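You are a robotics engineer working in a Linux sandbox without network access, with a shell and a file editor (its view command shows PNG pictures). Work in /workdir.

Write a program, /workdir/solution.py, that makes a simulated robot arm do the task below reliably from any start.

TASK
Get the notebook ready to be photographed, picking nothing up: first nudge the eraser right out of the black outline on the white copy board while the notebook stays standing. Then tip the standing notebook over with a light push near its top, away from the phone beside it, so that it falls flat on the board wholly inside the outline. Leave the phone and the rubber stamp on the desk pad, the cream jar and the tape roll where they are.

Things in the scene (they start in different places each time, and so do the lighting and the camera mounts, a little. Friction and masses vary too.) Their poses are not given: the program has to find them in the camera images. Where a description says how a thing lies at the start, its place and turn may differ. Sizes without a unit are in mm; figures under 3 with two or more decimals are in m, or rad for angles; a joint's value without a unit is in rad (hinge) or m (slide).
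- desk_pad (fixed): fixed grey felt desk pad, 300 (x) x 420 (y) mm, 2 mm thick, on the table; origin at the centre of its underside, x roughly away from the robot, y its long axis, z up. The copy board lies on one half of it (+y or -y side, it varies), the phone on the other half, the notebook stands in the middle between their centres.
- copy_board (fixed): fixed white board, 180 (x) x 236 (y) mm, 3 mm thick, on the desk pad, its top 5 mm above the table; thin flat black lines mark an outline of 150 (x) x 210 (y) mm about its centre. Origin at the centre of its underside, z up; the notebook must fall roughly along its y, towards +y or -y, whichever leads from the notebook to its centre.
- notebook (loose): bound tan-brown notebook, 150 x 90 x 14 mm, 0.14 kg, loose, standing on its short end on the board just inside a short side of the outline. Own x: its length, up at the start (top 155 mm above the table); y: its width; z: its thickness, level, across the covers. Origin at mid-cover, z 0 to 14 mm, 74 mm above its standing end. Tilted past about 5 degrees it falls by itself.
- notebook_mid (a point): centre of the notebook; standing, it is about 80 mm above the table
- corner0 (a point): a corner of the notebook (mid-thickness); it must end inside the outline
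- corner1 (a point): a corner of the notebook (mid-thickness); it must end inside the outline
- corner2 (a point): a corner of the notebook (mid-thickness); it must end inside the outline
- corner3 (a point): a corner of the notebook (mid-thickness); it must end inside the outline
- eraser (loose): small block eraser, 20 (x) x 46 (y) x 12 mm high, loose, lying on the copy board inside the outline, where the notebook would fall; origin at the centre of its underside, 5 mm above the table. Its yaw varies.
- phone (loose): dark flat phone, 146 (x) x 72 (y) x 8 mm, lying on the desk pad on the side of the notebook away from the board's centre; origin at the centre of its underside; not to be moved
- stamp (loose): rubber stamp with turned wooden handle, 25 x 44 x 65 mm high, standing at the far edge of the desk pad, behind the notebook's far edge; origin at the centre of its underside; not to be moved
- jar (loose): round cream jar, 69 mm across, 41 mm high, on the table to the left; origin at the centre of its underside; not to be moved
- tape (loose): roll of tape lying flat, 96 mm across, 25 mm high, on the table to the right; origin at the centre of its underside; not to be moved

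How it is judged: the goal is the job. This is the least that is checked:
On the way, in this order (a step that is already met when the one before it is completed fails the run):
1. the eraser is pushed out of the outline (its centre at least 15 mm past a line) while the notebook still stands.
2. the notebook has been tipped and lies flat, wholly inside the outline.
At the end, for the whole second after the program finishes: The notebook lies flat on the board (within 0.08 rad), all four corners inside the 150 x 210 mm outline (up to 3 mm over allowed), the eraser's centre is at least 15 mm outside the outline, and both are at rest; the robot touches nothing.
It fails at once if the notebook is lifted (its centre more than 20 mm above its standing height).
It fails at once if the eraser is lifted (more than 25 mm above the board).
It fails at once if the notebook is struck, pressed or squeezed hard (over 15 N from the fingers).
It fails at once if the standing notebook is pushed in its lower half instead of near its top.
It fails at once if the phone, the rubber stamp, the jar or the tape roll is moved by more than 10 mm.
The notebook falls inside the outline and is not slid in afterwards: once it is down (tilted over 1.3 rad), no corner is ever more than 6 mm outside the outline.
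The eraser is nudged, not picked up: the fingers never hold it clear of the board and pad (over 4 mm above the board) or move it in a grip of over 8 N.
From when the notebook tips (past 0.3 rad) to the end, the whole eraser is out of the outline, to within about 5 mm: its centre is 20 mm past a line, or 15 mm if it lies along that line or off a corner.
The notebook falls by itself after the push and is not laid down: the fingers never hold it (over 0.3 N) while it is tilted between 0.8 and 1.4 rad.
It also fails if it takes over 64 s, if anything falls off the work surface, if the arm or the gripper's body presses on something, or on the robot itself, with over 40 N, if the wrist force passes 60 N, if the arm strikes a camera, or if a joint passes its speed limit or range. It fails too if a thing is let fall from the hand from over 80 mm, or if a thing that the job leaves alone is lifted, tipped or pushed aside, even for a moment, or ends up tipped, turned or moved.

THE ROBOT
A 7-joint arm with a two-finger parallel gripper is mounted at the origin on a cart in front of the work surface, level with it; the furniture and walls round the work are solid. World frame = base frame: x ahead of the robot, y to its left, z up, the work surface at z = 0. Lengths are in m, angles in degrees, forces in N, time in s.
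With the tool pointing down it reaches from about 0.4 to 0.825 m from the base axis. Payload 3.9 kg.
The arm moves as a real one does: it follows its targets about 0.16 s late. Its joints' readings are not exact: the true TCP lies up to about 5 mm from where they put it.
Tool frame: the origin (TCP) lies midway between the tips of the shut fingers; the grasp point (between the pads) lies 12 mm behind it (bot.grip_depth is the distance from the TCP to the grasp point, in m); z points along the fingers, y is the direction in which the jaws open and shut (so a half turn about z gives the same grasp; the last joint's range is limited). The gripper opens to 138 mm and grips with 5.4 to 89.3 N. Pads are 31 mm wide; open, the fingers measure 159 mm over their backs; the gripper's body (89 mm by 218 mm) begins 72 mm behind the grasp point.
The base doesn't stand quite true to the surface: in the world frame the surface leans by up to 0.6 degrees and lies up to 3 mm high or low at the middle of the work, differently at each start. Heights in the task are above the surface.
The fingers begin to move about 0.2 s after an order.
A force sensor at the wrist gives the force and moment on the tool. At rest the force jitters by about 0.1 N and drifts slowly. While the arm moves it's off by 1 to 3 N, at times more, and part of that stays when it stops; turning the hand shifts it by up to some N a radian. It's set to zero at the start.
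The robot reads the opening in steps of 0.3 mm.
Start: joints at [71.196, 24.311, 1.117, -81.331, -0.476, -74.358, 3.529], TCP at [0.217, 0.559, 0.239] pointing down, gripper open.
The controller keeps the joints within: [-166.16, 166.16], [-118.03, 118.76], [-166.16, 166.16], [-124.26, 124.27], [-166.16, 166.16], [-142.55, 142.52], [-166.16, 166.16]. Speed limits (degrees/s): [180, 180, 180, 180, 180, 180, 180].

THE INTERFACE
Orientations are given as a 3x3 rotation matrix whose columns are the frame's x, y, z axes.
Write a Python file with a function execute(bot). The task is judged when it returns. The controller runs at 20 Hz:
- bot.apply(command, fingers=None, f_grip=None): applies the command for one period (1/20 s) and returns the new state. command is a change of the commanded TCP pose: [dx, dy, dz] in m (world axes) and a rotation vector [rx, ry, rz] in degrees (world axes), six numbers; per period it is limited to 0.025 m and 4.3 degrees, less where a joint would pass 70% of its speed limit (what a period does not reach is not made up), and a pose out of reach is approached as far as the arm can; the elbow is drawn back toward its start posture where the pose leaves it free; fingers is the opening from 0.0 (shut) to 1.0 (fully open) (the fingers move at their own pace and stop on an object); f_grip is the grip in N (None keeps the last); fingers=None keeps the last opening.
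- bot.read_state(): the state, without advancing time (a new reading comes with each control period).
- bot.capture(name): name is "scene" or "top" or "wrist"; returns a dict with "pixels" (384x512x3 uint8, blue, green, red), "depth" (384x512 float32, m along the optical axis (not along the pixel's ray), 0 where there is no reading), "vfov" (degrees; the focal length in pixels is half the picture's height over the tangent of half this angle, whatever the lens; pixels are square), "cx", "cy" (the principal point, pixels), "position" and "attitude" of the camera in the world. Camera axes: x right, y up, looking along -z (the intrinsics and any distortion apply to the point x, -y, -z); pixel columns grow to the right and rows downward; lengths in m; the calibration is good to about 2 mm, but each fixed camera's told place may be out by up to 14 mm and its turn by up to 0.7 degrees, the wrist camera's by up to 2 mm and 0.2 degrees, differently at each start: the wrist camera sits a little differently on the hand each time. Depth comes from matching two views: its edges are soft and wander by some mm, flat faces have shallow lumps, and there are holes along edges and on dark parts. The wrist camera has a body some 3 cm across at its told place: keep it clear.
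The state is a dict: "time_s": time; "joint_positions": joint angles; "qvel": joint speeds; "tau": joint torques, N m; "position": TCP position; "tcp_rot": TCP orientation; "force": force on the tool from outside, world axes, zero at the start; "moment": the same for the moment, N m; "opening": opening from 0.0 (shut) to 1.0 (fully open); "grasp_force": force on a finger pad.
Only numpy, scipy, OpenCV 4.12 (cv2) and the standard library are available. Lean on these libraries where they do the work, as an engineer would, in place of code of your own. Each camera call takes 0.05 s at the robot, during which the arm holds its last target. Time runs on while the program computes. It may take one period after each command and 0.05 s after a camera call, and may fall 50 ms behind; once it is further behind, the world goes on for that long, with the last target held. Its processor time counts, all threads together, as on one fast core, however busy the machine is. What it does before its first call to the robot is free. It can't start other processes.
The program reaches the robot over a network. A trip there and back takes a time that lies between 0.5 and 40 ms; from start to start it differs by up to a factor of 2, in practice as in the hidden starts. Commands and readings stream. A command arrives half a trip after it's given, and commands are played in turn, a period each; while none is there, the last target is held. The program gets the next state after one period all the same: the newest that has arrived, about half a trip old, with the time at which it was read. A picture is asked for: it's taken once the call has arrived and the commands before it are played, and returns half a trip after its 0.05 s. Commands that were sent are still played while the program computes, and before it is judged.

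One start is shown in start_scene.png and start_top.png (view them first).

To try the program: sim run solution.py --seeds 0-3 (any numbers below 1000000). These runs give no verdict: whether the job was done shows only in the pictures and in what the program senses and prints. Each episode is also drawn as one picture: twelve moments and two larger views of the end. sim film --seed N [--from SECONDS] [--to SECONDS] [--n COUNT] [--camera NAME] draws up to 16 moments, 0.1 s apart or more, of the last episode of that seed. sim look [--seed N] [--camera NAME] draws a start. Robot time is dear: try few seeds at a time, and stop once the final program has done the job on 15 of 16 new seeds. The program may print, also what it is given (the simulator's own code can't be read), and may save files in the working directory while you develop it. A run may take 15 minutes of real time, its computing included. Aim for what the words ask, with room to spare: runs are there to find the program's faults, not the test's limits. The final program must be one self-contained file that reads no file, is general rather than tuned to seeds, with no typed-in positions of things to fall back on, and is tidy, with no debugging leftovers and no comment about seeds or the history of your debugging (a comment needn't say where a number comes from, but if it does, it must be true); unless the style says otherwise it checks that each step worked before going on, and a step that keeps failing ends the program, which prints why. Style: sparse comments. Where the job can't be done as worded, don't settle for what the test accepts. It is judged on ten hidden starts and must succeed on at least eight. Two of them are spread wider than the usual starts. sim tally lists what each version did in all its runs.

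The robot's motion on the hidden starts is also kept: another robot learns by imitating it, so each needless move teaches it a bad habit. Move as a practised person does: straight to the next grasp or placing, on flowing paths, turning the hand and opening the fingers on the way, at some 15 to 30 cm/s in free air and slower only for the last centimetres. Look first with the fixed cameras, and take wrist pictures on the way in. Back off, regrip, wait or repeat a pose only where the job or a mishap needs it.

View /workdir/start_scene.png

View /workdir/start_top.png

```bash
cd /workdir; ls -la; sim --help; sim run --help; sim look --help; sim film --help; nproc; python3 -c "import matplotlib; print('mpl')"
```

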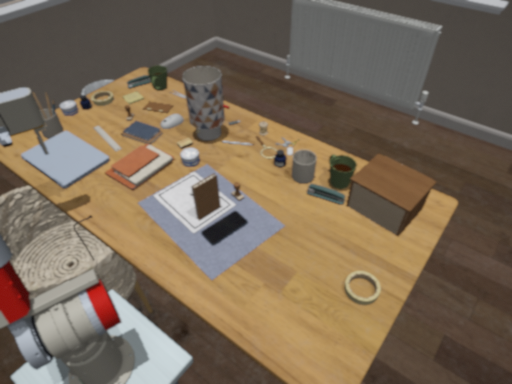

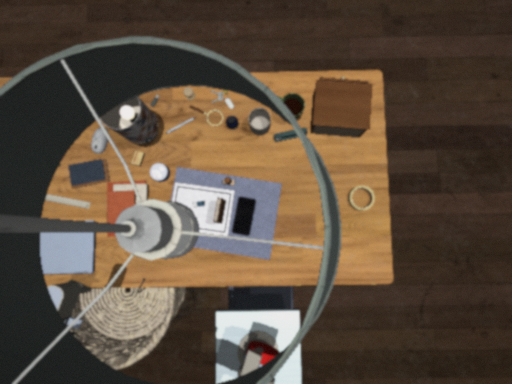

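```text
total 540
drwxr-xr-x  3 agent agent   4096 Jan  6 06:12 .
drwxr-xr-x 23 root  root    4096 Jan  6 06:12 ..
drwxr-xr-x  2 agent agent   4096 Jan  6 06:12 pics
-rw-r--r--  1 agent agent 243276 Jan  1  1970 start_scene.png
-rw-r--r--  1 agent agent 291067 Jan  1  1970 start_top.png
usage: sim [-h] {run,look,film,tally} ...

positional arguments:
  {run,look,film,tally}

options:
  -h, --help            show this help message and exit
usage: sim run [-h] [--seeds SEEDS] [--film] program

positional arguments:
  program

options:
  -h, --help     show this help message and exit
  --seeds SEEDS
  --film
usage: sim look [-h] [--seed SEED] [--camera CAMERA]

options:
  -h, --help       show this help message and exit
  --seed SEED
  --camera CAMERA
usage: sim film [-h] [--seed SEED] [--from START] [--to STOP] [--n N]
                [--camera CAMERA]

options:
  -h, --help       show this help message and exit
  --seed SEED
  --from START
  --to STOP
  --n N
  --camera CAMERA
4
Traceback (most recent call last):
  File "<string>", line 1, in <module>
    import matplotlib; print('mpl')
    ^^^^^^^^^^^^^^^^^
ModuleNotFoundError: No module named 'matplotlib'
```

```bash
cd /workdir; mkdir -p d; cat > cap.py <<'E'
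import pickle, numpy as np, os, time
def execute(bot):
    o={n:bot.capture(n) for n in ("scene","top","wrist")}
    o['state']=bot.read_state()
    k=len([f for f in os.listdir('/workdir/d') if f.startswith('s')])
    pickle.dump(o,open(f'/workdir/d/s{k}.pkl','wb'))
    print(k,bot.grip_depth, [a for a in dir(bot) if not a.startswith('_')])
    for n in ("scene","top","wrist"):
        print(n,{k:(np.round(v,3).tolist() if k not in('pixels','depth') else None) for k,v in o[n].items()})
    print(o['state'])
E
sim run cap.py --seeds 0-5; ls pics d
```

```text
seed 0: ran (1.5 s)
  peaks (forces smoothed over 0.04 s; joint_speed as a share of its limit): {'wrist_N': 0.56, 'joint_speed': 0.01}
  printed:
    3 0.0115 ['PlanningError', 'apply', 'capture', 'grip_depth', 'read_state']
    scene {'pixels': None, 'depth': None, 'vfov': 53.36, 'cx': 260.051, 'cy': 192.522, 'position': [-0.051, -0.546, 0.944], 'attitude': [[0.587, 0.598, -0.546], [-0.809, 0.404, -0.427], [-0.035, 0.693, 0.72]]}
    top {'pixels': None, 'depth': None, 'vfov': 55.446, 'cx': 260.835, 'cy': 193.139, 'position': [0.45, -0.029, 1.425], 'attitude': [[-0.003, 0.993, -0.12], [-1.0, -0.004, -0.004], [-0.004, 0.12, 0.993]]}
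    wrist {'pixels': None, 'depth': None, 'vfov': 49.424, 'cx': 258.353, 'cy': 186.856, 'position': [0.236, 0.639, 0.41], 'attitude': [[0.936, 0.336, 0.102], [-0.351, 0.902, 0.252], [-0.007, -0.272, 0.962]]}
    {'time_s': 0.1917, 'joint_positions': array([ 71.30139125,  24.86344908,   1.49997411, -81.34170497,
            -0.29491572, -74.14488519,   3.39299226]), 'qvel': array([-0.14276   ,  0.28780969, -0.02948437, -0.34723812,  0.07413726,
           -0.3063247 ,  0.04753575]), 'tau': array([-5.18465457e-02, -2.82872105e+01, -1.07172873e+00,  1.96349233e+01,
           -9.90039442e-01, -1.02871067e-01,  6.28146937e-03]), 'position': array([0.21190639, 0.56296571, 0.23229278]), 'tcp_rot': array([[ 0.35259035,  0.93574724, -0.00756013],
           [ 0.93575647, -0.35262533, -0.00389925],
           [-0.0063146 , -0.0056996 , -0.99996382]]), 'force': array([ 0.01328412,  0.20813531, -0.04687277]), 'moment': array([-0.00055905, -0.0095074 ,  0.00789442]), 'grasp_force': 0.0, 'opening': 0.9994185201337404}
seed 1: ran (1.47 s)
  peaks (forces smoothed over 0.04 s; joint_speed as a share of its limit): {'wrist_N': 1.11, 'joint_speed': 0.0}
  printed:
    1 0.0115 ['PlanningError', 'apply', 'capture', 'grip_depth', 'read_state']
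    scene {'pixels': None, 'depth': None, 'vfov': 53.36, 'cx': 260.051, 'cy': 192.522, 'position': [-0.024, -0.519, 0.944], 'attitude': [[0.602, 0.578, -0.552], [-0.799, 0.427, -0.424], [-0.01, 0.696, 0.718]]}
    top {'pixels': None, 'depth': None, 'vfov': 55.446, 'cx': 260.835, 'cy': 193.139, 'position': [0.451, -0.028, 1.412], 'attitude': [[-0.019, 0.996, -0.088], [-1.0, -0.019, 0.002], [0.0, 0.088, 0.996]]}
    wrist {'pixels': None, 'depth': None, 'vfov': 49.424, 'cx': 258.353, 'cy': 186.856, 'position': [0.234, 0.639, 0.41], 'attitude': [[0.936, 0.337, 0.102], [-0.352, 0.901, 0.253], [-0.007, -0.273, 0.962]]}
    {'time_s': 0.175, 'joint_positions': array([ 71.47171086,  24.84948582,   1.51204802, -81.35145831,
            -0.29841241, -74.2010947 ,   3.6376481 ]), 'qvel': array([-0.50697641,  0.44418258, -0.11204044,  0.70350327,  0.13719101,
           -0.66035947,  0.41097568]), 'tau': array([-2.61062569e-01, -2.77850089e+01, -1.22106988e+00,  1.93653570e+01,
           -9.32800811e-01,  4.87367894e-03,  1.36642265e-02]), 'position': array([0.2100253 , 0.56324494, 0.23237008]), 'tcp_rot': array([[ 0.35360002,  0.9353639 , -0.00783639],
           [ 0.93536867, -0.35364188, -0.00478162],
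           [-0.00724383, -0.00563913, -0.99995786]]), 'force': array([-0.710728  ,  0.41507466, -0.36590469]), 'moment': array([ 0.02132844,  0.07577016, -0.00074363]), 'grasp_force': 0.0, 'opening': 0.9994185201337404}
seed 2: ran (1.47 s)
  peaks (forces smoothed over 0.04 s; joint_speed as a share of its limit): {'wrist_N': 0.54, 'joint_speed': 0.01}
  printed:
    0 0.0115 ['PlanningError', 'apply', 'capture', 'grip_depth', 'read_state']
    scene {'pixels': None, 'depth': None, 'vfov': 53.36, 'cx': 260.051, 'cy': 192.522, 'position': [-0.06, -0.541, 0.939], 'attitude': [[0.604, 0.574, -0.553], [-0.797, 0.428, -0.426], [-0.008, 0.698, 0.716]]}
    top {'pixels': None, 'depth': None, 'vfov': 55.446, 'cx': 260.835, 'cy': 193.139, 'position': [0.43, -0.05, 1.448], 'attitude': [[-0.03, 0.992, -0.122], [-0.999, -0.032, -0.012], [-0.015, 0.122, 0.992]]}
    wrist {'pixels': None, 'depth': None, 'vfov': 49.424, 'cx': 258.353, 'cy': 186.856, 'position': [0.238, 0.638, 0.41], 'attitude': [[0.935, 0.34, 0.103], [-0.355, 0.9, 0.252], [-0.007, -0.272, 0.962]]}
    {'time_s': 0.175, 'joint_positions': array([ 71.14699765,  24.8593671 ,   1.49019049, -81.33868845,
            -0.29390543, -74.13484687,   3.4735413 ]), 'qvel': array([-0.12601406,  0.24444067, -0.04347604, -0.05573194,  0.06184575,
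           -0.40736542, -0.00637007]), 'tau': array([ 1.01547255e-02, -2.83454653e+01, -1.58444055e+00,  1.96239730e+01,
           -9.69436211e-01, -1.08918412e-01,  1.15094891e-02]), 'position': array([0.21352641, 0.56243171, 0.23236119]), 'tcp_rot': array([[ 0.3565762 ,  0.93423671, -0.00742817],
           [ 0.93424683, -0.35660878, -0.00361102],
           [-0.0060225 , -0.00565214, -0.99996589]]), 'force': array([0.163702  , 0.20907563, 0.03127322]), 'moment': array([ 0.04101463, -0.02501836, -0.00546701]), 'grasp_force': 0.0, 'opening': 0.9994185201337404}
seed 3: ran (1.48 s)
  peaks (forces smoothed over 0.04 s; joint_speed as a share of its limit): {'wrist_N': 2.76, 'joint_speed': 0.02}
  printed:
    2 0.0115 ['PlanningError', 'apply', 'capture', 'grip_depth', 'read_state']
    scene {'pixels': None, 'depth': None, 'vfov': 53.36, 'cx': 260.051, 'cy': 192.522, 'position': [-0.056, -0.524, 0.939], 'attitude': [[0.635, 0.538, -0.554], [-0.772, 0.467, -0.432], [0.026, 0.702, 0.712]]}
    top {'pixels': None, 'depth': None, 'vfov': 55.446, 'cx': 260.835, 'cy': 193.139, 'position': [0.433, -0.044, 1.438], 'attitude': [[-0.012, 0.993, -0.113], [-1.0, -0.012, -0.001], [-0.002, 0.113, 0.994]]}
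    wrist {'pixels': None, 'depth': None, 'vfov': 49.424, 'cx': 258.353, 'cy': 186.856, 'position': [0.239, 0.635, 0.406], 'attitude': [[0.932, 0.347, 0.109], [-0.363, 0.895, 0.26], [-0.008, -0.282, 0.96]]}
    {'time_s': 0.1833, 'joint_positions': array([ 70.93575938,  24.8341868 ,   1.48316649, -81.79077216,
            -0.22333965, -74.16457404,   3.74580803]), 'qvel': array([-0.61501643,  1.35896839,  0.35281408, -0.83849893,  0.74820283,
            2.2057548 ,  0.26532423]), 'tau': array([-2.16794716e-01, -2.82857404e+01, -7.56117970e-01,  1.20538408e+01,
           -7.54854911e-01, -2.51202865e-01,  1.20995158e-02]), 'position': array([0.21408368, 0.55812372, 0.22953645]), 'tcp_rot': array([[ 0.36475625,  0.93103882, -0.01093622],
           [ 0.9309966 , -0.36486699, -0.01083543],
           [-0.01407847, -0.0062293 , -0.99988149]]), 'force': array([ 0.22832959, -0.29230753,  0.36092573]), 'moment': array([-0.00964194, -0.04858982,  0.00547068]), 'grasp_force': 0.0, 'opening': 0.9994185201337404}
seed 4: ran (1.48 s)
  peaks (forces smoothed over 0.04 s; joint_speed as a share of its limit): {'wrist_N': 0.95, 'joint_speed': 0.01}
  printed:
    4 0.0115 ['PlanningError', 'apply', 'capture', 'grip_depth', 'read_state']
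    scene {'pixels': None, 'depth': None, 'vfov': 53.36, 'cx': 260.051, 'cy': 192.522, 'position': [-0.035, -0.511, 0.975], 'attitude': [[0.598, 0.594, -0.537], [-0.801, 0.443, -0.402], [-0.001, 0.671, 0.741]]}
    top {'pixels': None, 'depth': None, 'vfov': 55.446, 'cx': 260.835, 'cy': 193.139, 'position': [0.451, -0.029, 1.408], 'attitude': [[-0.038, 0.992, -0.116], [-0.999, -0.037, 0.01], [0.006, 0.117, 0.993]]}
    wrist {'pixels': None, 'depth': None, 'vfov': 49.424, 'cx': 258.353, 'cy': 186.856, 'position': [0.234, 0.64, 0.41], 'attitude': [[0.937, 0.333, 0.101], [-0.348, 0.903, 0.253], [-0.007, -0.272, 0.962]]}
    {'time_s': 0.1833, 'joint_positions': array([ 71.46007394,  24.8577278 ,   1.50312516, -81.33565782,
            -0.30102329, -74.17972589,   3.36766399]), 'qvel': array([0.21773748, 0.27582797, 0.07613174, 0.45234029, 0.19609927,
           0.49439288, 0.13060989]), 'tau': array([-9.19470514e-01, -2.79047034e+01, -1.13872662e+00,  1.91560776e+01,
           -9.80197752e-01, -1.27507907e-02,  3.23366818e-03]), 'position': array([0.21030672, 0.56340159, 0.23239707]), 'tcp_rot': array([[ 0.34950607,  0.93690337, -0.00758881],
           [ 0.93691008, -0.34954364, -0.00432905],
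           [-0.00670852, -0.005597  , -0.99996183]]), 'force': array([ 0.83921924, -0.44073613,  0.1854334 ]), 'moment': array([-0.05019716, -0.0604253 , -0.00179094]), 'grasp_force': 0.0, 'opening': 0.9994185201337404}
seed 5: ran (1.49 s)
  peaks (forces smoothed over 0.04 s; joint_speed as a share of its limit): {'wrist_N': 0.04, 'joint_speed': 0.0}
  printed:
    5 0.0115 ['PlanningError', 'apply', 'capture', 'grip_depth', 'read_state']
    scene {'pixels': None, 'depth': None, 'vfov': 53.36, 'cx': 260.051, 'cy': 192.522, 'position': [-0.041, -0.516, 0.937], 'attitude': [[0.586, 0.577, -0.569], [-0.81, 0.404, -0.425], [-0.016, 0.71, 0.704]]}
    top {'pixels': None, 'depth': None, 'vfov': 55.446, 'cx': 260.835, 'cy': 193.139, 'position': [0.42, -0.045, 1.436], 'attitude': [[-0.025, 0.991, -0.129], [-1.0, -0.026, -0.004], [-0.007, 0.129, 0.992]]}
    wrist {'pixels': None, 'depth': None, 'vfov': 49.424, 'cx': 258.353, 'cy': 186.856, 'position': [0.234, 0.638, 0.417], 'attitude': [[0.935, 0.34, 0.102], [-0.355, 0.903, 0.243], [-0.009, -0.263, 0.965]]}
    {'time_s': 0.1833, 'joint_positions': array([ 71.42184072,  24.3105511 ,   1.49105659, -81.33581888,
            -0.17721511, -74.17990066,   3.70558249]), 'qvel': array([ 0.0462806 , -0.03081019,  0.03907279,  0.02184205, -0.05842435,
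           -0.07152727,  0.06247972]), 'tau': array([-7.79260749e-01, -4.24054528e+01, -1.61745406e+00,  1.94346322e+01,
           -1.01000390e+00, -1.34943318e-01,  2.30649451e-02]), 'position': array([0.21009283, 0.56338165, 0.23806196]), 'tcp_rot': array([[ 0.3563842 ,  0.93431721, -0.00645425],
           [ 0.93433571, -0.35635458,  0.00530903],
           [ 0.00266032, -0.00792249, -0.99996508]]), 'force': array([ 0.01851428, -0.0724397 , -0.00184322]), 'moment': array([-0.00150171,  0.00954535,  0.0008319 ]), 'grasp_force': 0.0, 'opening': 0.9994185201337404}
6 run
d:
s0.pkl
s1.pkl
s2.pkl
s3.pkl
s4.pkl
s5.pkl

pics:
```

```bash
cd /workdir; cat > v.py <<'E'
import pickle,numpy as np,cv2
rows=[]
for k in range(6):
    o=pickle.load(open(f'd/s{k}.pkl','rb'))
    rows.append(np.hstack([o[n]['pixels'] for n in('scene','top','wrist')]))
cv2.imwrite('a.png',np.vstack(rows[:3]));cv2.imwrite('b.png',np.vstack(rows[3:]))
E
python3 v.py
```

View /workdir/a.png

View /workdir/b.png

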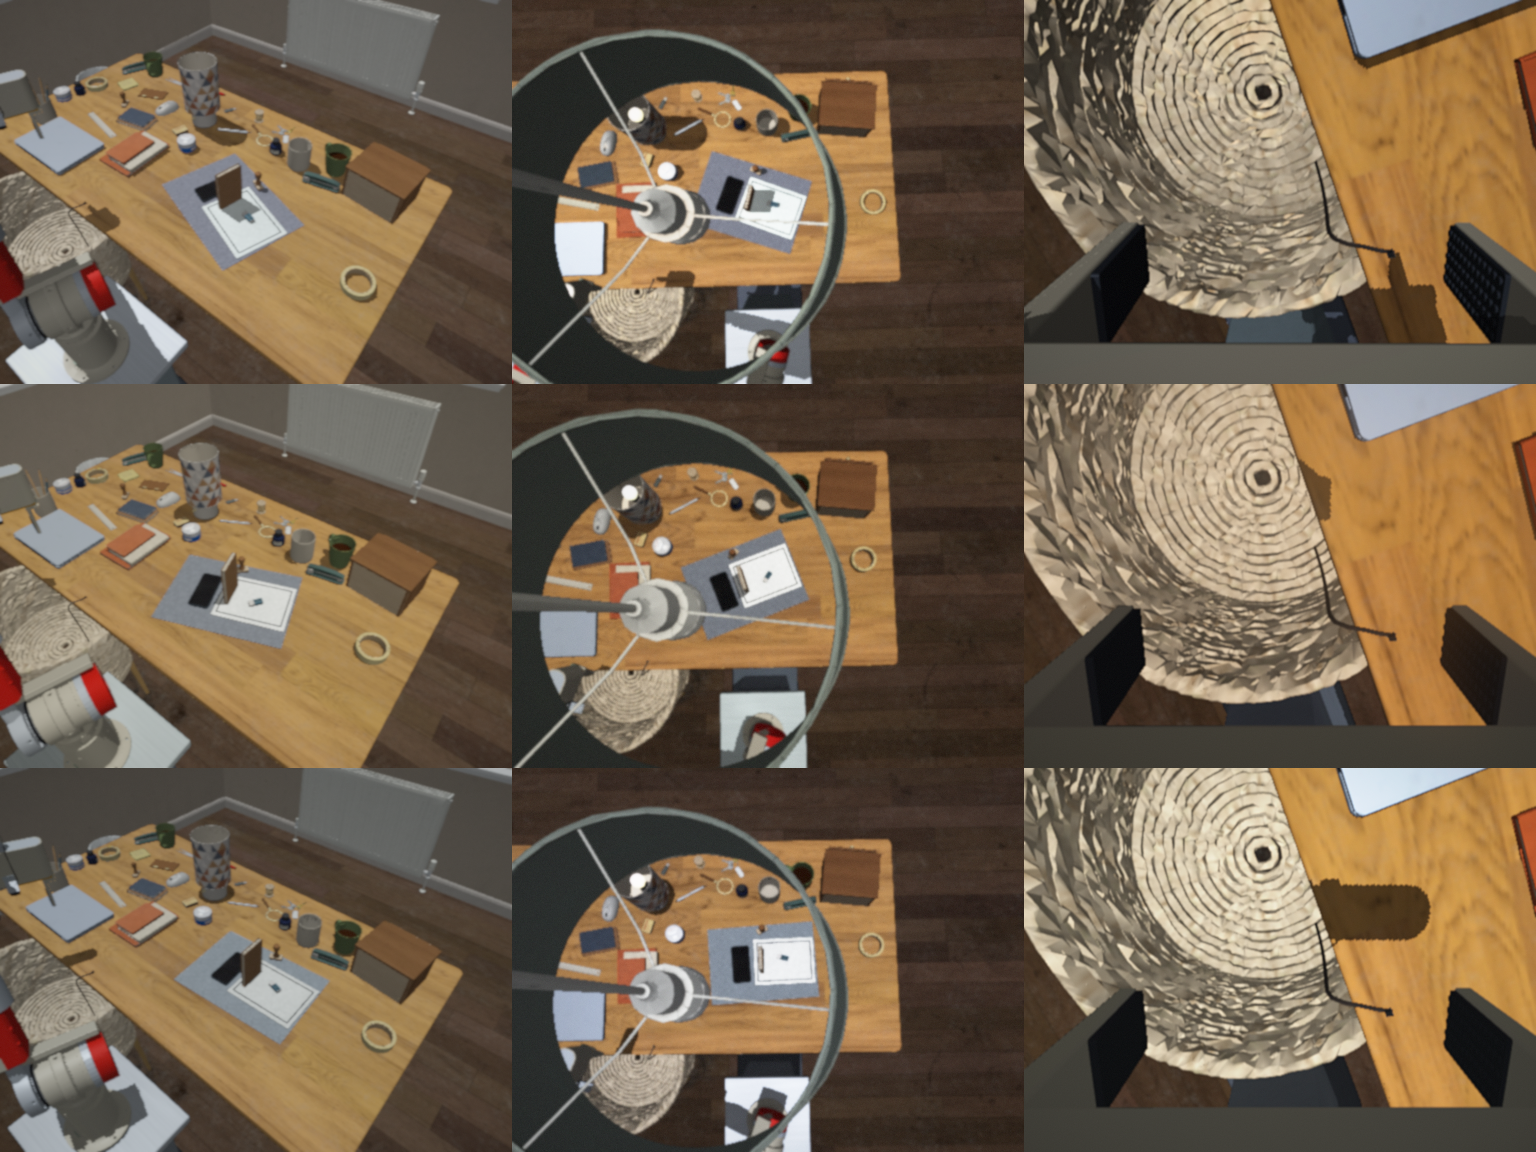

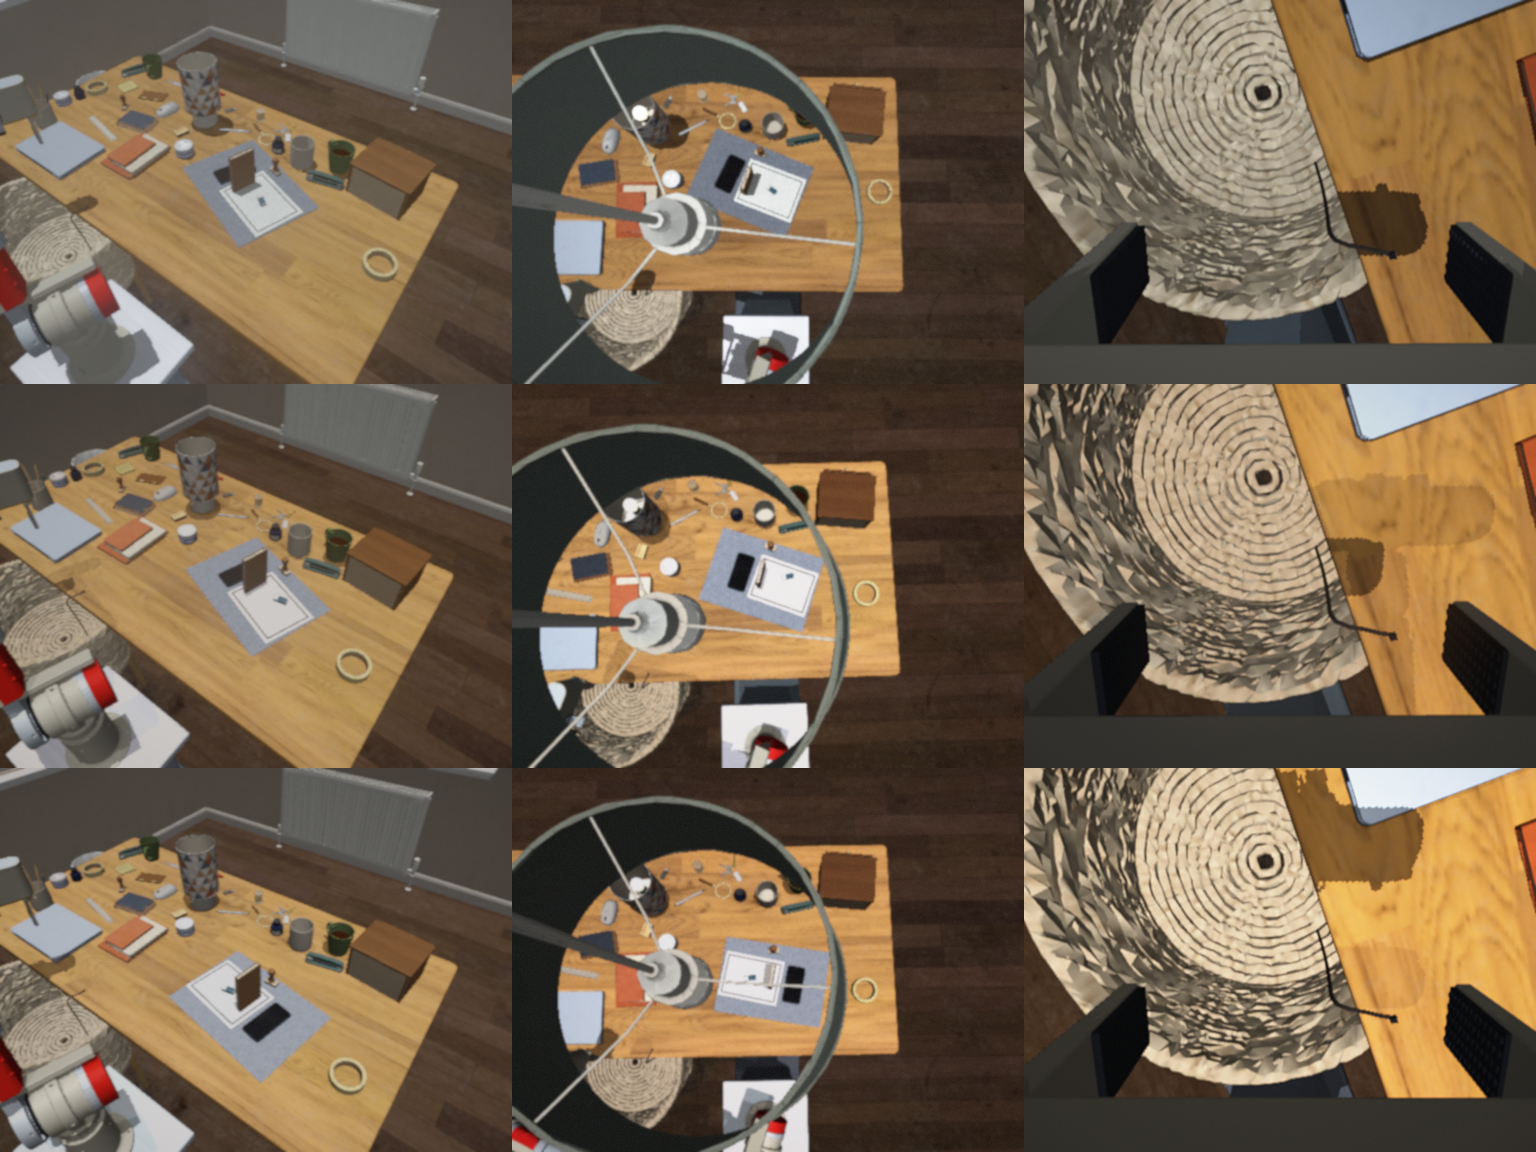

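```bash
cd /workdir; cat > u.py <<'E'
import pickle,numpy as np,cv2
def foc(c): return 192/np.tan(np.radians(c['vfov'])/2)
def cloud(c):
    f=foc(c);v,u=np.mgrid[:384,:512];d=c['depth']
    p=np.stack([(u-c['cx'])/f*d,-(v-c['cy'])/f*d,-d],-1)
    return p@np.array(c['attitude']).T+c['position']
def proj(c,P):
    q=(P-c['position'])@np.array(c['attitude']);f=foc(c)
    return np.stack([c['cx']+f*q[...,0]/-q[...,2],c['cy']-f*q[...,1]/-q[...,2]],-1)
def ortho(c,z=0.005,x=(0.85,0.25),y=(0.35,-0.4),r=0.0015,img=None):
    X,Y=np.meshgrid(np.arange(x[0],x[1],-r),np.arange(y[0],y[1],-r),indexing='ij')
    uv=proj(c,np.stack([X,Y,X*0+z],-1)).astype('f4')
    return cv2.remap(c['pixels'] if img is None else img,uv[...,0],uv[...,1],cv2.INTER_LINEAR)
def hcol(c,lo=-.01,hi=.04):
    z=cloud(c)[...,2]
    im=cv2.applyColorMap(np.clip((z-lo)/(hi-lo)*255,0,255).astype('u1'),cv2.COLORMAP_TURBO);im[c['depth']==0]=0
    return im
E
cat > v.py <<'E'
from u import *
rows=[]
for k in (0,1,5):
    o=pickle.load(open(f'd/s{k}.pkl','rb'))
    rows.append(np.hstack([f for n in('scene','top') for f in (ortho(o[n]),ortho(o[n],img=hcol(o[n])))]))
cv2.imwrite('a.png',np.vstack(rows))
E
python3 v.py
```

View /workdir/a.png

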